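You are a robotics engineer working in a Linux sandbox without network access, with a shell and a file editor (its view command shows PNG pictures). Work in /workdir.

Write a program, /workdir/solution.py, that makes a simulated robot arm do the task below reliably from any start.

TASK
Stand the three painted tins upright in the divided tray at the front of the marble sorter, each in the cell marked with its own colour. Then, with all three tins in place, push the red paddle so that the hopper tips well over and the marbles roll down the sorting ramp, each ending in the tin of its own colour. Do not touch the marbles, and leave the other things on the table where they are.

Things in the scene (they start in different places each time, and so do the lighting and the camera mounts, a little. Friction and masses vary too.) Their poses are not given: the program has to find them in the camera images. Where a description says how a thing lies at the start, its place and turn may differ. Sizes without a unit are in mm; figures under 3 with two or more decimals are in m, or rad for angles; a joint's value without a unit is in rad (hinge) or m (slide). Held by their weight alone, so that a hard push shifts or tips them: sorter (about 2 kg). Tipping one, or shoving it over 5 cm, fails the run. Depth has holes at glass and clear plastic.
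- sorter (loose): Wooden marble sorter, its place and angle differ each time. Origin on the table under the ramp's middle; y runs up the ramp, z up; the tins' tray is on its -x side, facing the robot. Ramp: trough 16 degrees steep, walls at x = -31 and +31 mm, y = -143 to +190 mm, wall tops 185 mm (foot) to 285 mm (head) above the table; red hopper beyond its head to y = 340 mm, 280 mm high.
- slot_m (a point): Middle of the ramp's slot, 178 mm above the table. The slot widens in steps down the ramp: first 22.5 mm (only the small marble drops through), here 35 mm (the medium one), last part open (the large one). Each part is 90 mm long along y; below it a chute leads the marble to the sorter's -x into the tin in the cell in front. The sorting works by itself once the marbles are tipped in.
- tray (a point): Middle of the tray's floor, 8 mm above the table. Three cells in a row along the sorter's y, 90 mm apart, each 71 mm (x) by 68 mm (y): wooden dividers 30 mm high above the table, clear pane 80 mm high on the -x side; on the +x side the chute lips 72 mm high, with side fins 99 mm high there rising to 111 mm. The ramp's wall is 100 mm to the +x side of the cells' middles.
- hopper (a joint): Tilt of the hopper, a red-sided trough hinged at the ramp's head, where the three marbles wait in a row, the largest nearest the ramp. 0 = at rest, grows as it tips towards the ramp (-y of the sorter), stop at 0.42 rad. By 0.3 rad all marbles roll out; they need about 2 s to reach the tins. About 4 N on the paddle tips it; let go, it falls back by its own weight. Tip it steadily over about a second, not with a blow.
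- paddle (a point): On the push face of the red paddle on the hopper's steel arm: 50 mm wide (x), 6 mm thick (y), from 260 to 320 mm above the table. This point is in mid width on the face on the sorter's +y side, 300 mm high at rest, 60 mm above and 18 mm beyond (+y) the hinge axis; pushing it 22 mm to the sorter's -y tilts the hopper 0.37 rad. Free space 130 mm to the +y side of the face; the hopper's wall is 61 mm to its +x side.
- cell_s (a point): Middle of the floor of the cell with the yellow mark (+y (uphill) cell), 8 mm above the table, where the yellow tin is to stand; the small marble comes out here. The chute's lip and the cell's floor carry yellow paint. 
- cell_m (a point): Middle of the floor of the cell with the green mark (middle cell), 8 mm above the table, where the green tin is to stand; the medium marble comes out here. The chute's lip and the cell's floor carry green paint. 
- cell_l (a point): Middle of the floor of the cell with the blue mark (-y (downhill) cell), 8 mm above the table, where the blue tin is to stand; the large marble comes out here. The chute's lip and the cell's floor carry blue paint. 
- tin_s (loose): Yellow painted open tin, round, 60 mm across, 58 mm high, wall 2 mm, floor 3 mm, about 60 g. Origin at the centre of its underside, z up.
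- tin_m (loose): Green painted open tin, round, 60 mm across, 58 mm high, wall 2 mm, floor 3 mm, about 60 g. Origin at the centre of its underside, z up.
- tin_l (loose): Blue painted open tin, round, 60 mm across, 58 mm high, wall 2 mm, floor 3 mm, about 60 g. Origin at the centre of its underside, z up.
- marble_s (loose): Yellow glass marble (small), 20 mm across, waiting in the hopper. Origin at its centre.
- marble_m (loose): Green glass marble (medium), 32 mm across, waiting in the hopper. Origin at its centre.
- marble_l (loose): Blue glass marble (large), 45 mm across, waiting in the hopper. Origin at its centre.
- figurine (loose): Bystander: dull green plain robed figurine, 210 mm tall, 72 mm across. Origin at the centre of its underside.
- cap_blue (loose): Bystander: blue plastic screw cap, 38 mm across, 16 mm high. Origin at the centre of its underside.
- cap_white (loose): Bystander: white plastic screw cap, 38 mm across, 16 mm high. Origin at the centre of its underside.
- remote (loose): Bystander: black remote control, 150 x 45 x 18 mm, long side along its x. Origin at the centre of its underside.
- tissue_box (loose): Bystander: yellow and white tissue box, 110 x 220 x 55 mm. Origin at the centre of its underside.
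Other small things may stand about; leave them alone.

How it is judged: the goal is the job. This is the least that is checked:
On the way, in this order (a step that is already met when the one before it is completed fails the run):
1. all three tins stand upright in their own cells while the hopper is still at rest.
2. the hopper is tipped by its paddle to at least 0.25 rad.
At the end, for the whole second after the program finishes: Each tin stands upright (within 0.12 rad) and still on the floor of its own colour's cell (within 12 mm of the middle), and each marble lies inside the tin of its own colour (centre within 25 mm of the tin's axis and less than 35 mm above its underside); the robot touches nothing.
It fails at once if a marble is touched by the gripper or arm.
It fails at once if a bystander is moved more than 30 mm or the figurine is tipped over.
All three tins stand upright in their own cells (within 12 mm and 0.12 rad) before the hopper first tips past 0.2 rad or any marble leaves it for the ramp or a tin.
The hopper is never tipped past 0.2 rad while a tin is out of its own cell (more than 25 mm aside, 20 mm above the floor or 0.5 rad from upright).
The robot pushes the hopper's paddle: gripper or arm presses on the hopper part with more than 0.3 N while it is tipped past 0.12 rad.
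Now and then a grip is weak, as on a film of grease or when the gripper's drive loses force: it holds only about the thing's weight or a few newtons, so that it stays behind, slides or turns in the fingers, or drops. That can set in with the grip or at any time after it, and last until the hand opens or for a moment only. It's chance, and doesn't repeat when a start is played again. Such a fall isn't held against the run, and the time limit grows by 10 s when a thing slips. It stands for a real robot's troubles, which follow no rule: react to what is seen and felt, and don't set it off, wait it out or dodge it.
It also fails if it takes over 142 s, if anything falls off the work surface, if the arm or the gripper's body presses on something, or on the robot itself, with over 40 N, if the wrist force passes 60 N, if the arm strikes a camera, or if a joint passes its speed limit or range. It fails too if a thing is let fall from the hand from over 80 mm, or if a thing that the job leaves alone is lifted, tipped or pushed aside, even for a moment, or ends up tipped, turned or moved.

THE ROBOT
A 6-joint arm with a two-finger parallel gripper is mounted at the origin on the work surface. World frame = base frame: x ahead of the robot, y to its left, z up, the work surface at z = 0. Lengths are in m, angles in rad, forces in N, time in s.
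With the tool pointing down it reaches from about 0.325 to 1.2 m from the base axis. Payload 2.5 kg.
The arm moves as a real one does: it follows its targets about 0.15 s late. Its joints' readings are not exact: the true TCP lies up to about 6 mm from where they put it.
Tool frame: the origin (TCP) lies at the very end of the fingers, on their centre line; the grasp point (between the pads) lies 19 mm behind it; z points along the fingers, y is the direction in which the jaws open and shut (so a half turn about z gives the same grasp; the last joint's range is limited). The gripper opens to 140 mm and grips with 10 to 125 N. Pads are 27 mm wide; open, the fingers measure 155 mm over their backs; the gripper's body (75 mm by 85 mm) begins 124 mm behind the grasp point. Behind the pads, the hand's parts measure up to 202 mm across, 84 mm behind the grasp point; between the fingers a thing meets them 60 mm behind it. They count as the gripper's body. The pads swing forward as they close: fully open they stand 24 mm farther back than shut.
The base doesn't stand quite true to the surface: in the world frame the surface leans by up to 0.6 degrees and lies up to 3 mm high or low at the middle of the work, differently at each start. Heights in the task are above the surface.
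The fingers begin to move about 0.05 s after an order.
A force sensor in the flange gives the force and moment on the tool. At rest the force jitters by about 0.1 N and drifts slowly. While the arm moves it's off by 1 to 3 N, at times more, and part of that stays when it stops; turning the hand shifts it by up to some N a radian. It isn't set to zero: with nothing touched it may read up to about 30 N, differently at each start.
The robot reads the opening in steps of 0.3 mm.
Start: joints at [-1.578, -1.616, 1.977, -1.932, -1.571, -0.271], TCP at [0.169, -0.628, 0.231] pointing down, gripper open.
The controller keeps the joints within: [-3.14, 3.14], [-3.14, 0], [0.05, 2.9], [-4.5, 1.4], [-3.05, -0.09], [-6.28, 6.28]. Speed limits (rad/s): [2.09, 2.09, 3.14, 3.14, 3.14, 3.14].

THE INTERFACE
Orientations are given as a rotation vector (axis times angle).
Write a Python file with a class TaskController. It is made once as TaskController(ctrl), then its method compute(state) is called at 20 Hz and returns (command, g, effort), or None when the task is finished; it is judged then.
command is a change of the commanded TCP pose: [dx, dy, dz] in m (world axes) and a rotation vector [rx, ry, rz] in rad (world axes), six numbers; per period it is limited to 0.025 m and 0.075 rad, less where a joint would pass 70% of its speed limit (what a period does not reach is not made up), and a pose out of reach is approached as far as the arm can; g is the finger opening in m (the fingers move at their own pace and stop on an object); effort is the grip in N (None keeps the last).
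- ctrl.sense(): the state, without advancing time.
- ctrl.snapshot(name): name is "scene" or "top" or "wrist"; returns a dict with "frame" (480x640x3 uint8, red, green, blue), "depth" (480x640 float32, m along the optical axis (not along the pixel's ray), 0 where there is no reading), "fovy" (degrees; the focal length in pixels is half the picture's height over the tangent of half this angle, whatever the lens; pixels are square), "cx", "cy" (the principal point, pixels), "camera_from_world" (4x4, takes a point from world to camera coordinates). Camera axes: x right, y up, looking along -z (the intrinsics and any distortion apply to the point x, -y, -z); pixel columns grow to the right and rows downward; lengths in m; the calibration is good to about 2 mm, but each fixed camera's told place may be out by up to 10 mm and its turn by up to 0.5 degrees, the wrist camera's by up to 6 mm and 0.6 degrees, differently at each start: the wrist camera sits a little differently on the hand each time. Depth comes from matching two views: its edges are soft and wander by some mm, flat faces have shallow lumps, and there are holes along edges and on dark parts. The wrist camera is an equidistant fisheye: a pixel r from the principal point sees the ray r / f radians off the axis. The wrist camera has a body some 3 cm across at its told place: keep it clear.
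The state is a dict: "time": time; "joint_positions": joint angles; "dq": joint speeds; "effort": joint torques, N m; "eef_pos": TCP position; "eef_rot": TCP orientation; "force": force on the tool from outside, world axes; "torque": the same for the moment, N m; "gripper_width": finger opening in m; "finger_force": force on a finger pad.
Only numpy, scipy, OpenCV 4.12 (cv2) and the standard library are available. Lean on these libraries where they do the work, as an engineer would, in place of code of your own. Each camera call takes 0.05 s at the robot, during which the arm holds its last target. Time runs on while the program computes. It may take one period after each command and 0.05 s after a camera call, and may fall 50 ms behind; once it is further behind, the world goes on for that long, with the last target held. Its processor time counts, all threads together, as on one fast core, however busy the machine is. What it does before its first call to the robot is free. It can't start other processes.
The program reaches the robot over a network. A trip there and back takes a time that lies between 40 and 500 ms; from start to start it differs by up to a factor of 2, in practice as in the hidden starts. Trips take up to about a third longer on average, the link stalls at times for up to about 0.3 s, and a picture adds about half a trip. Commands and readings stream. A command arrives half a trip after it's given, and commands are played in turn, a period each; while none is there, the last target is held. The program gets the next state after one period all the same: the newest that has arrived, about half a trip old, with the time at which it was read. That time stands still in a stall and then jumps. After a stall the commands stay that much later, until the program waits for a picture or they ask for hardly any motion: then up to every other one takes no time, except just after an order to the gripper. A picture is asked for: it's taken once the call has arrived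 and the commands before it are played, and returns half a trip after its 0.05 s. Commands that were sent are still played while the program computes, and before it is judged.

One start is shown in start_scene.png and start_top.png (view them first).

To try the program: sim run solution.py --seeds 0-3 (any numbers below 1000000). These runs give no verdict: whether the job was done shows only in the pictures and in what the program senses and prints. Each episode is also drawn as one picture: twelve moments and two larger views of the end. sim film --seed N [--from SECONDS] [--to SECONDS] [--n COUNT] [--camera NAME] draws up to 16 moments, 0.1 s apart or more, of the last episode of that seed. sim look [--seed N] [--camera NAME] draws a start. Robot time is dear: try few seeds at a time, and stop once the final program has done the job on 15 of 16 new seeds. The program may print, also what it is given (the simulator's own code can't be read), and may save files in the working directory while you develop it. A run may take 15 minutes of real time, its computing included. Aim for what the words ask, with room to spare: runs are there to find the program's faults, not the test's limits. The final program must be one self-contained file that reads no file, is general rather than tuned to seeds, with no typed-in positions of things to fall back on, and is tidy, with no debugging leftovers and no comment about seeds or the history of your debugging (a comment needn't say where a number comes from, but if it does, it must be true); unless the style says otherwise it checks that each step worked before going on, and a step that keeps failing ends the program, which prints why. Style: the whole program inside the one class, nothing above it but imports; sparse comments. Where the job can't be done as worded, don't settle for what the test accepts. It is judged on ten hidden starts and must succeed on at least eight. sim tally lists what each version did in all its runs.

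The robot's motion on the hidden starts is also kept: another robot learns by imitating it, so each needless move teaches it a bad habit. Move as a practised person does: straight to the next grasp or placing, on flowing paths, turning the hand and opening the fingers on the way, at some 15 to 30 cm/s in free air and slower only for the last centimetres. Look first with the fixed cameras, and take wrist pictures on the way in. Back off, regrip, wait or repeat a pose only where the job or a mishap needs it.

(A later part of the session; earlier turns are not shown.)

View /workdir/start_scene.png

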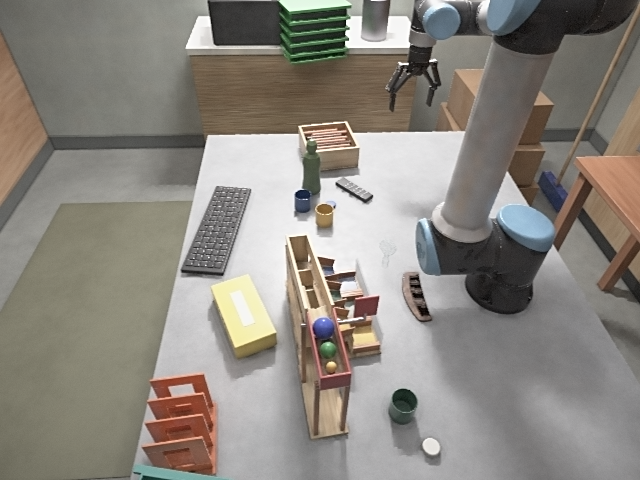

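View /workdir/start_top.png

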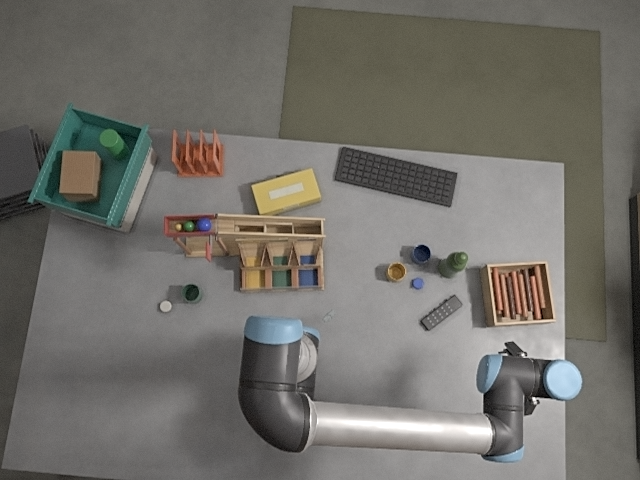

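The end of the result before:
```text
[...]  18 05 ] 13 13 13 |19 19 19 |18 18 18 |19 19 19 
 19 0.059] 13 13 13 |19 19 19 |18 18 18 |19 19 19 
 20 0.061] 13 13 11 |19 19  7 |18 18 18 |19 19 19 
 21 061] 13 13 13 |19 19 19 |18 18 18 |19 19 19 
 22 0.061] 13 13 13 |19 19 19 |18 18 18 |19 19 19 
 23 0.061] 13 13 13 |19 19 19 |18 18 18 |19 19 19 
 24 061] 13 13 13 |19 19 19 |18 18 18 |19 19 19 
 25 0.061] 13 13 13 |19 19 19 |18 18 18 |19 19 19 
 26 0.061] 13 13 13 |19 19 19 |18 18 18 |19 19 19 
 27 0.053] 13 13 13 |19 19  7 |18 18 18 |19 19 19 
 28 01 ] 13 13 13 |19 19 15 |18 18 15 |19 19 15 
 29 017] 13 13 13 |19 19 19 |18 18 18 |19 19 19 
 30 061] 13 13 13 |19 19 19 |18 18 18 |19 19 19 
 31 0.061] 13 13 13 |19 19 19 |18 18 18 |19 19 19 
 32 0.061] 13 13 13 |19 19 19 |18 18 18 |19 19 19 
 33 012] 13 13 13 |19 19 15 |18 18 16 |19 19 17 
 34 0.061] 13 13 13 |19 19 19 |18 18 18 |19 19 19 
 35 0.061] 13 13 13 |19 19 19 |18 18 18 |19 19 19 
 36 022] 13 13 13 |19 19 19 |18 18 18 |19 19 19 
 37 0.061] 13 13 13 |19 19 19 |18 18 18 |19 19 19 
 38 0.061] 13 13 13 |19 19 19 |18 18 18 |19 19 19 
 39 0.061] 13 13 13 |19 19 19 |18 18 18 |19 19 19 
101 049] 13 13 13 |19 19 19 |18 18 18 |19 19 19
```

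```bash
cd /workdir && sim run solution.py --seeds 101 2>&1 | tail; sim run solution.py --seeds 104-107 2>&1 | tail -30
```

```text
seed 101: ran (36.92 s, 1.88 s of it while the program computed)
  peaks (forces smoothed over 0.04 s; joint_speed as a share of its limit): {'wrist_N': 6.97, 'joint_speed': 0.61}
  printed:
    Done: each marble lies in the tin of its colour.
seed 101 drawn, picture: /workdir/pics/film_77_101.png
1 run
seed 104: ran (38.36 s, 0.91 s of it while the program computed)
  peaks (forces smoothed over 0.04 s; joint_speed as a share of its limit): {'wrist_N': 7.27, 'joint_speed': 0.49}
  printed:
    Done: each marble lies in the tin of its colour.
seed 105: ran (41.07 s, 1.65 s of it while the program computed)
  peaks (forces smoothed over 0.04 s; joint_speed as a share of its limit): {'wrist_N': 6.48, 'joint_speed': 0.47}
  printed:
    Done: each marble lies in the tin of its colour.
seed 106: ran (36.39 s, 0.93 s of it while the program computed)
  peaks (forces smoothed over 0.04 s; joint_speed as a share of its limit): {'wrist_N': 7.57, 'joint_speed': 0.6}
  printed:
    Done: each marble lies in the tin of its colour.
seed 107: ran (34.29 s, 0.72 s of it while the program computed)
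  peaks (forces smoothed over 0.04 s; joint_speed as a share of its limit): {'wrist_N': 6.73, 'joint_speed': 0.49}
  printed:
    Done: each marble lies in the tin of its colour.
seed 104 drawn, picture: /workdir/pics/film_81_104.png
seed 105 drawn, picture: /workdir/pics/film_81_105.png
seed 106 drawn, picture: /workdir/pics/film_81_106.png
seed 107 drawn, picture: /workdir/pics/film_81_107.png
4 run
```

View /workdir/pics/film_77_101.png

```bash
cd /workdir && sim run solution.py --seeds 108-113 2>&1 | tail -40; sim tally | tail -12
```

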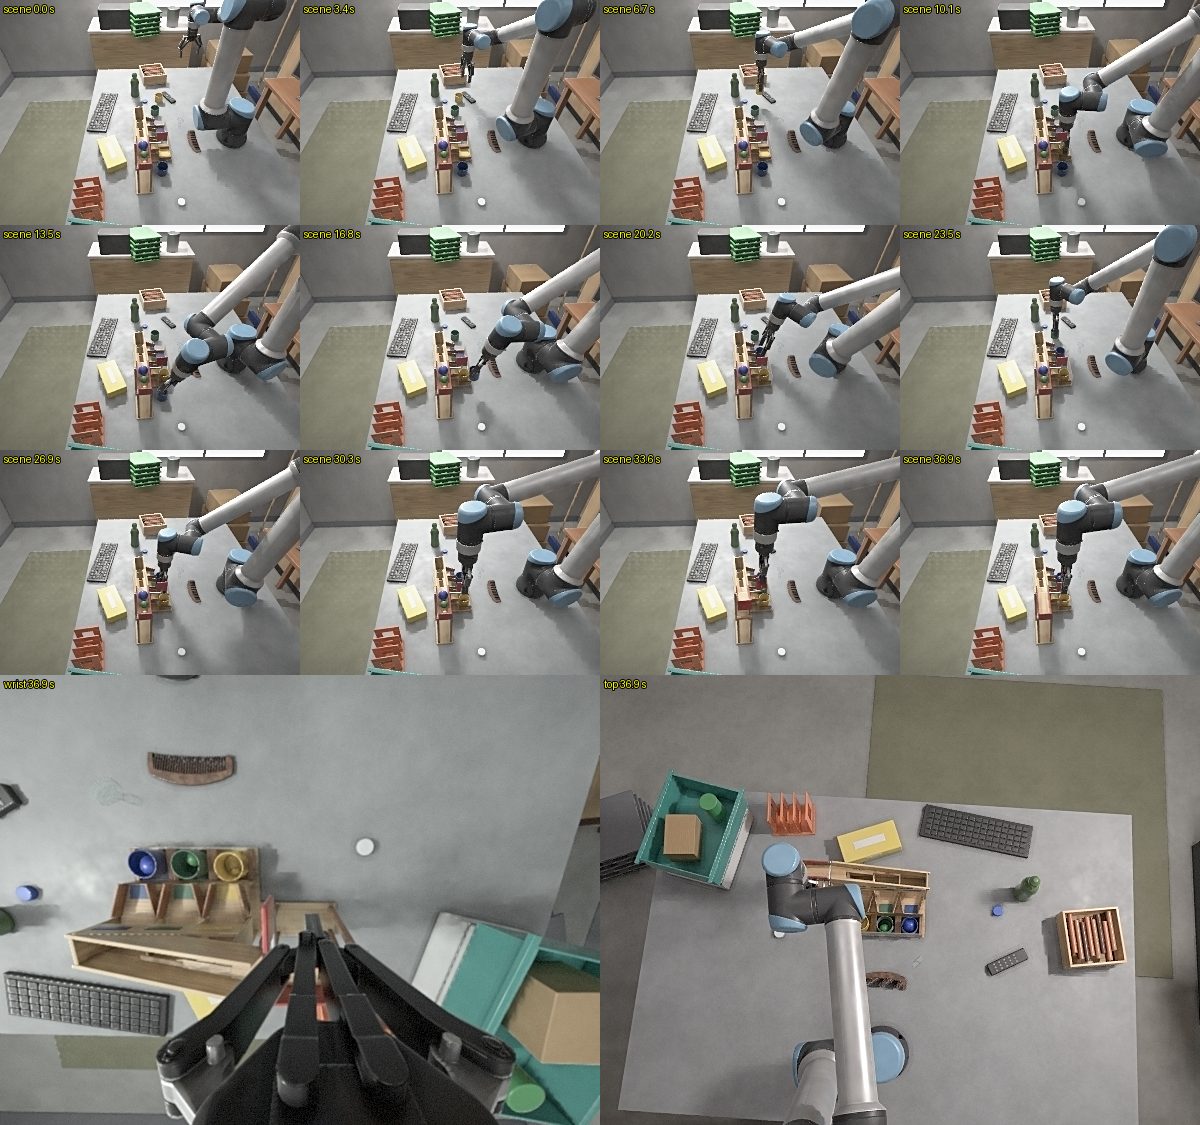

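```text
seed 108: ran (38.76 s, 0.82 s of it while the program computed)
  peaks (forces smoothed over 0.04 s; joint_speed as a share of its limit): {'wrist_N': 7.52, 'joint_speed': 0.42}
  printed:
    Done: each marble lies in the tin of its colour.
seed 109: ran (35.43 s, 0.6 s of it while the program computed)
  peaks (forces smoothed over 0.04 s; joint_speed as a share of its limit): {'wrist_N': 6.92, 'joint_speed': 0.44}
  printed:
    Done: each marble lies in the tin of its colour.
seed 110: ran (35.4 s, 0.88 s of it while the program computed)
  peaks (forces smoothed over 0.04 s; joint_speed as a share of its limit): {'wrist_N': 7.37, 'joint_speed': 0.44}
  printed:
    Done: each marble lies in the tin of its colour.
seed 111: ran (37.07 s, 1.3 s of it while the program computed)
  peaks (forces smoothed over 0.04 s; joint_speed as a share of its limit): {'wrist_N': 6.28, 'joint_speed': 0.46}
  printed:
    Done: each marble lies in the tin of its colour.
seed 112: ran (47.78 s, 0.57 s of it while the program computed)
  peaks (forces smoothed over 0.04 s; joint_speed as a share of its limit): {'wrist_N': 7.35, 'joint_speed': 0.5}
  printed:
    The blue tin slipped from the hand.
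    The blue tin slipped from the hand.
    Done: each marble lies in the tin of its colour.
seed 113: ran (39.77 s, 1.04 s of it while the program computed)
  peaks (forces smoothed over 0.04 s; joint_speed as a share of its limit): {'wrist_N': 8.29, 'joint_speed': 0.43}
  printed:
    The yellow tin slipped from the hand.
    Done: each marble lies in the tin of its colour.
seed 108 drawn, picture: /workdir/pics/film_87_108.png
seed 109 drawn, picture: /workdir/pics/film_87_109.png
seed 110 drawn, picture: /workdir/pics/film_87_110.png
seed 111 drawn, picture: /workdir/pics/film_87_111.png
seed 112 drawn, picture: /workdir/pics/film_87_112.png
seed 113 drawn, picture: /workdir/pics/film_87_113.png
6 run
version 4, dbg.py: 1 runs, on seeds 0; peak wrist force 13 N, highest fall 71 mm, largest shift of a thing to be left alone 3 mm
version 5, dbg.py: 3 runs, on seeds 0-2; peak wrist force 8 N, highest fall 81 mm, largest shift of a thing to be left alone 0 mm
version 6, dbg.py: 3 runs, on seeds 3-5; peak wrist force 60 N, highest fall 72 mm, largest shift of a thing to be left alone 133 mm
version 7, dbg.py: 3 runs, on seeds 3-5; peak wrist force 40 N, highest fall 79 mm, largest shift of a thing to be left alone 145 mm
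version 8, dbg.py: 4 runs, on seeds 4-7; peak wrist force 55 N, highest fall 86 mm, largest shift of a thing to be left alone 0 mm
version 9, fuse.py: 3 runs, on seeds 7-9; peak wrist force 30 N, highest fall 0 mm, largest shift of a thing to be left alone 0 mm
version 10, dbg.py: 4 runs, on seeds 6,8-10; peak wrist force 30 N, highest fall 89 mm, largest shift of a thing to be left alone 140 mm
version 11, nopush.py: 1 runs, on seeds 38; peak wrist force 5 N, highest fall 0 mm, largest shift of a thing to be left alone 0 mm
version 12, dbg.py: 4 runs, on seeds 15,19-20,25; peak wrist force 7 N, highest fall 85 mm, largest shift of a thing to be left alone 0 mm
version 13, dbg.py: 2 runs, on seeds 8,10; peak wrist force 7 N, highest fall 76 mm, largest shift of a thing to be left alone 10 mm
version 14, solution.py: 4 runs, on seeds 100-103; peak wrist force 74 N, highest fall 73 mm, largest shift of a thing to be left alone 0 mm
version 15, solution.py as it stands: 11 runs, on seeds 101,104-113; peak wrist force 8 N, highest fall 86 mm, largest shift of a thing to be left alone 0 mm
```

```bash
cd /workdir && sim run solution.py --seeds 114-119 2>&1 | tail -40; sim tally | tail -1
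```

View /workdir/pics/film_87_112.png

```text
seed 114: ran (34.23 s, 0.5 s of it while the program computed)
  peaks (forces smoothed over 0.04 s; joint_speed as a share of its limit): {'wrist_N': 6.85, 'joint_speed': 0.5}
  printed:
    Done: each marble lies in the tin of its colour.
seed 115: ran (36.9 s, 1.23 s of it while the program computed)
  peaks (forces smoothed over 0.04 s; joint_speed as a share of its limit): {'wrist_N': 8.76, 'joint_speed': 0.48}
  printed:
    Done: each marble lies in the tin of its colour.
seed 116: ran (39.93 s, 0.61 s of it while the program computed)
  peaks (forces smoothed over 0.04 s; joint_speed as a share of its limit): {'wrist_N': 6.94, 'joint_speed': 0.44}
  printed:
    The yellow tin slipped from the hand.
    Done: each marble lies in the tin of its colour.
seed 117: ran (37.15 s, 1.08 s of it while the program computed)
  peaks (forces smoothed over 0.04 s; joint_speed as a share of its limit): {'wrist_N': 7.18, 'joint_speed': 0.49}
  printed:
    Done: each marble lies in the tin of its colour.
seed 118: ran (48.18 s, 0.88 s of it while the program computed)
  peaks (forces smoothed over 0.04 s; joint_speed as a share of its limit): {'wrist_N': 6.99, 'joint_speed': 0.46}
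  printed:
    The blue tin slipped from the hand.
    The blue tin slipped from the hand.
    Done: each marble lies in the tin of its colour.
seed 119: ran (38.19 s, 0.83 s of it while the program computed)
  peaks (forces smoothed over 0.04 s; joint_speed as a share of its limit): {'wrist_N': 6.7, 'joint_speed': 0.47}
  printed:
    Done: each marble lies in the tin of its colour.
seed 114 drawn, picture: /workdir/pics/film_93_114.png
seed 115 drawn, picture: /workdir/pics/film_93_115.png
seed 116 drawn, picture: /workdir/pics/film_93_116.png
seed 117 drawn, picture: /workdir/pics/film_93_117.png
seed 118 drawn, picture: /workdir/pics/film_93_118.png
seed 119 drawn, picture: /workdir/pics/film_93_119.png
6 run
version 15, solution.py as it stands: 17 runs, on seeds 101,104-119; peak wrist force 9 N, highest fall 86 mm, largest shift of a thing to be left alone 0 mm
```

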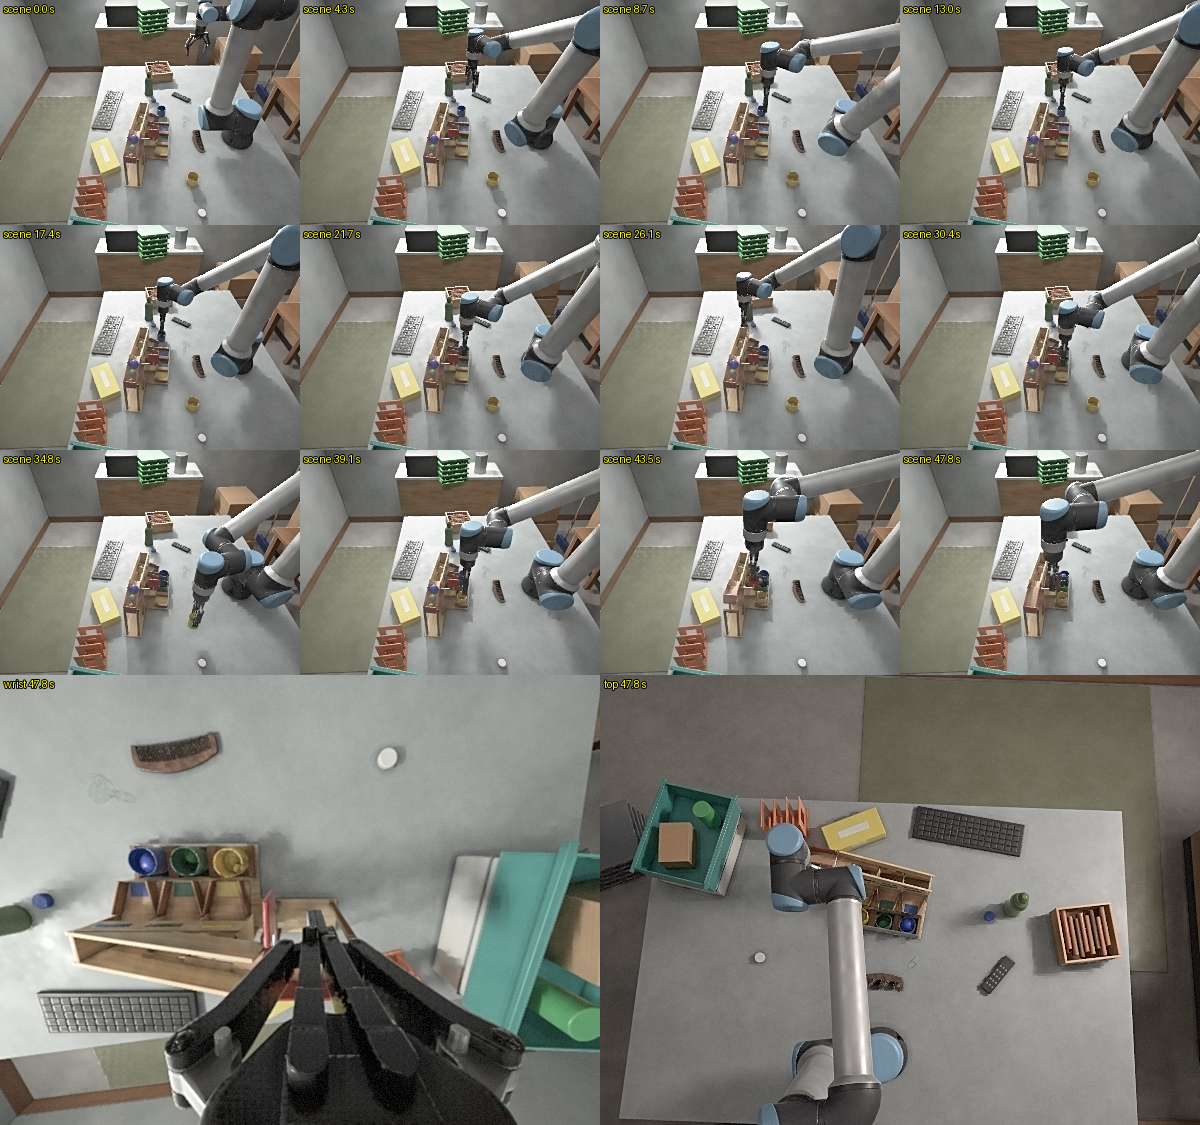

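```bash
cd /workdir && python3 - <<'E'
import cv2,glob,numpy as np
I=[]
for s in range(104,120):
    f=cv2.imread(glob.glob(f'pics/film_*_{s}.png')[0])[820:910,105:275];f=cv2.resize(f,None,fx=2.2,fy=2.2,interpolation=cv2.INTER_CUBIC);cv2.putText(f,str(s),(4,18),0,.6,(0,0,255),2);I.append(f)
cv2.imwrite('a.png',np.vstack([np.hstack(I[k:k+4]) for k in range(0,16,4)]))
E
sim film --seed 118 --from 3 --to 33 --n 16 --camera wrist; sim film --seed 112 --from 5.5 --to 14.5 --n 16 --camera wrist; awk 'length>112' solution.py; grep -n "seed\|debug" solution.py
```

View /workdir/a.png

```text
picture: /workdir/pics/part_4_118.png
picture: /workdir/pics/part_5_112.png
540:        points, seeds = points[free], points[free & raised][::6]
542:            seeds = seeds[self.clutter.query(seeds, distance_upper_bound=0.03)[0] > 0.02]
544:            seeds = seeds[np.linalg.norm(seeds - expected.centre, axis=1) < 0.075]
546:            if len(seeds) < 15:
548:            tree = cKDTree(seeds)
549:            densest = seeds[tree.query_ball_point(seeds, 0.04, return_length=True).argmax()]
550:            middle = seeds[tree.query_ball_point(densest, 0.06)].mean(axis=0)
554:            seeds = seeds[np.linalg.norm(seeds - densest, axis=1) > 0.05]
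```

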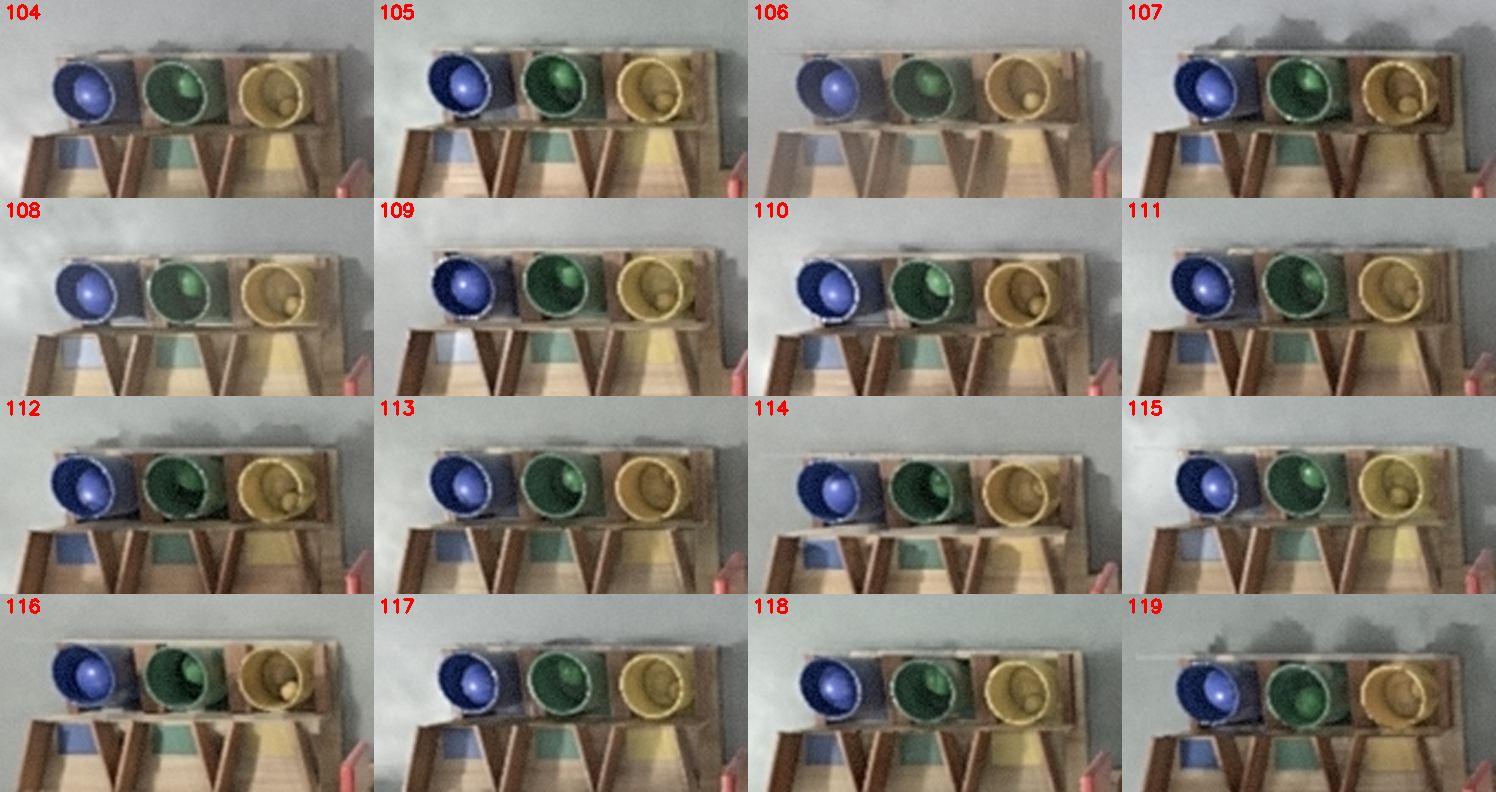

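View /workdir/pics/part_4_118.png

View /workdir/pics/part_5_112.png

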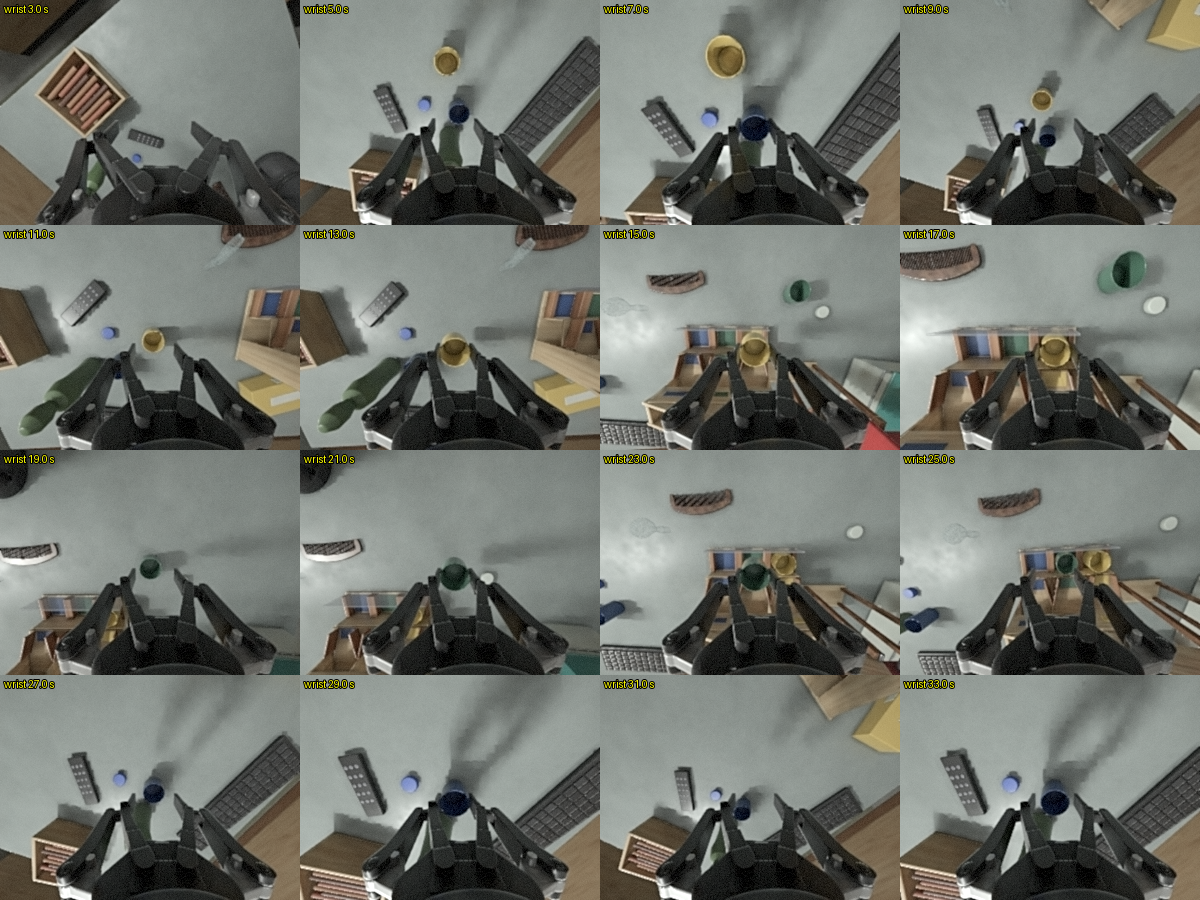

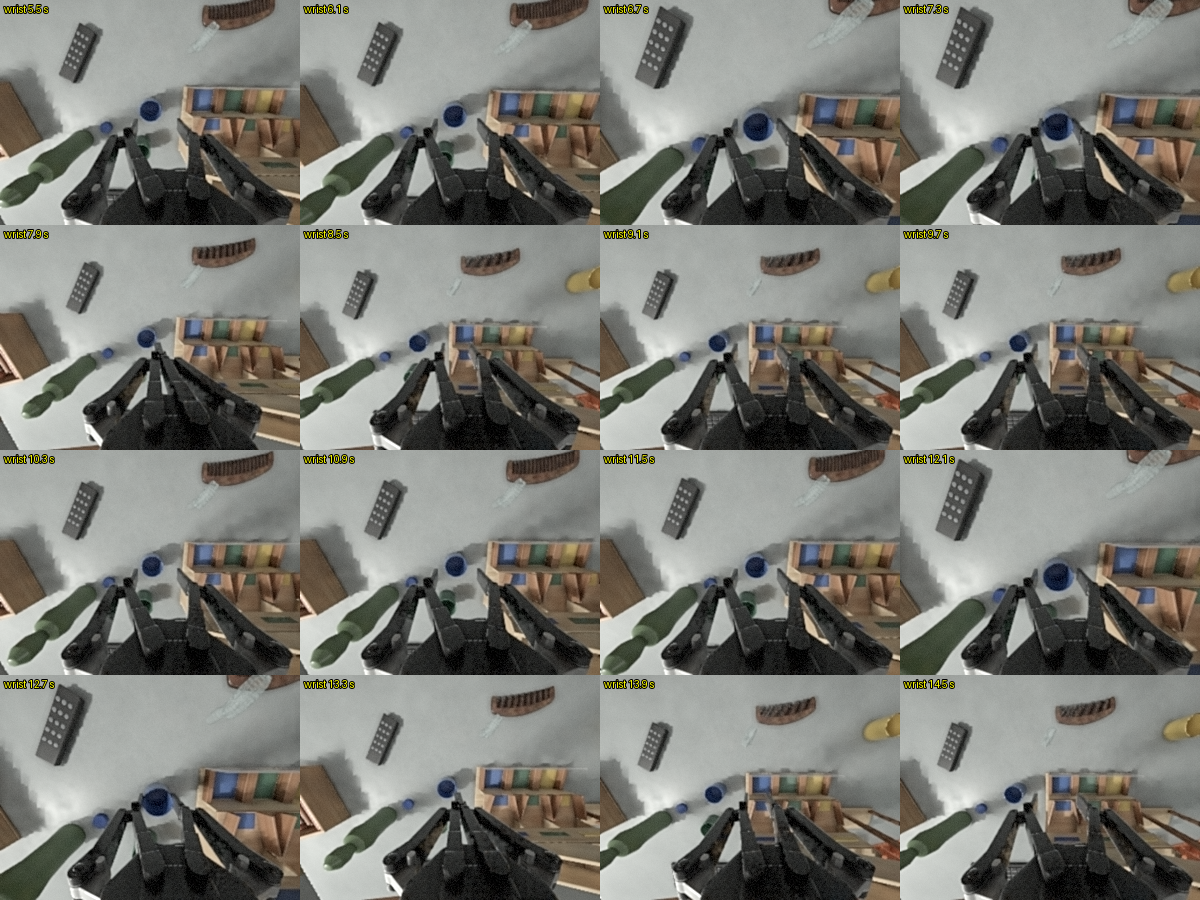

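```bash
cd /workdir && sim film --seed 113 --from 4 --to 31 --n 16 --camera wrist; sim film --seed 116 --from 4 --to 31 --n 16 --camera wrist; python3 -c "
import cv2,numpy as np
cv2.imwrite('a.png',np.hstack([cv2.resize(cv2.imread(f),None,fx=.8,fy=.8) for f in('pics/part_6_113.png','pics/part_7_116.png')]))"
```

View /workdir/a.png

```text
picture: /workdir/pics/part_6_113.png
picture: /workdir/pics/part_7_116.png
```

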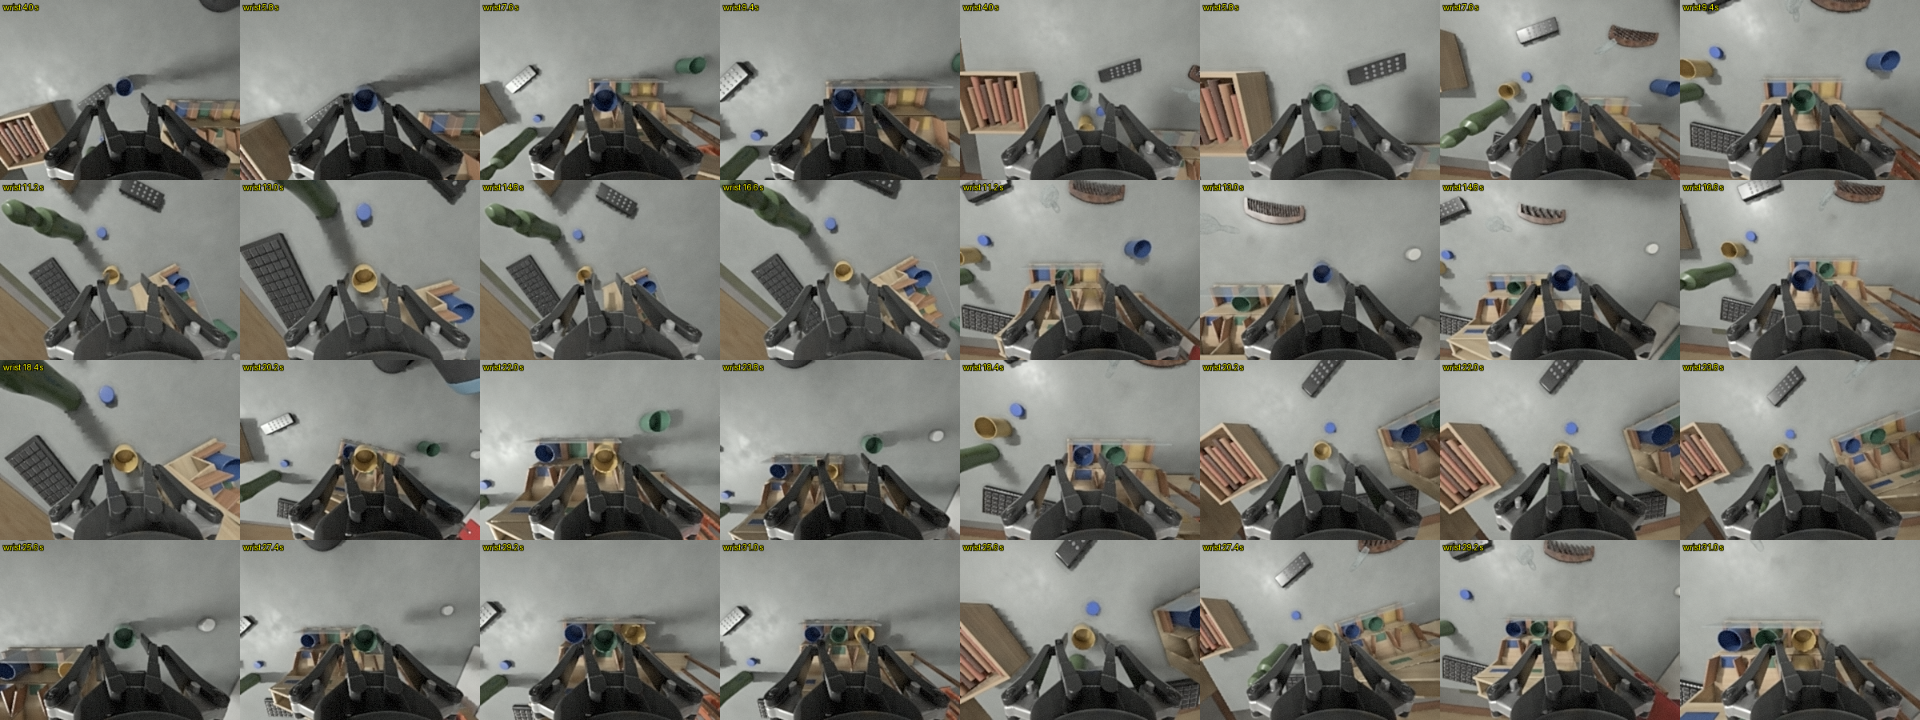

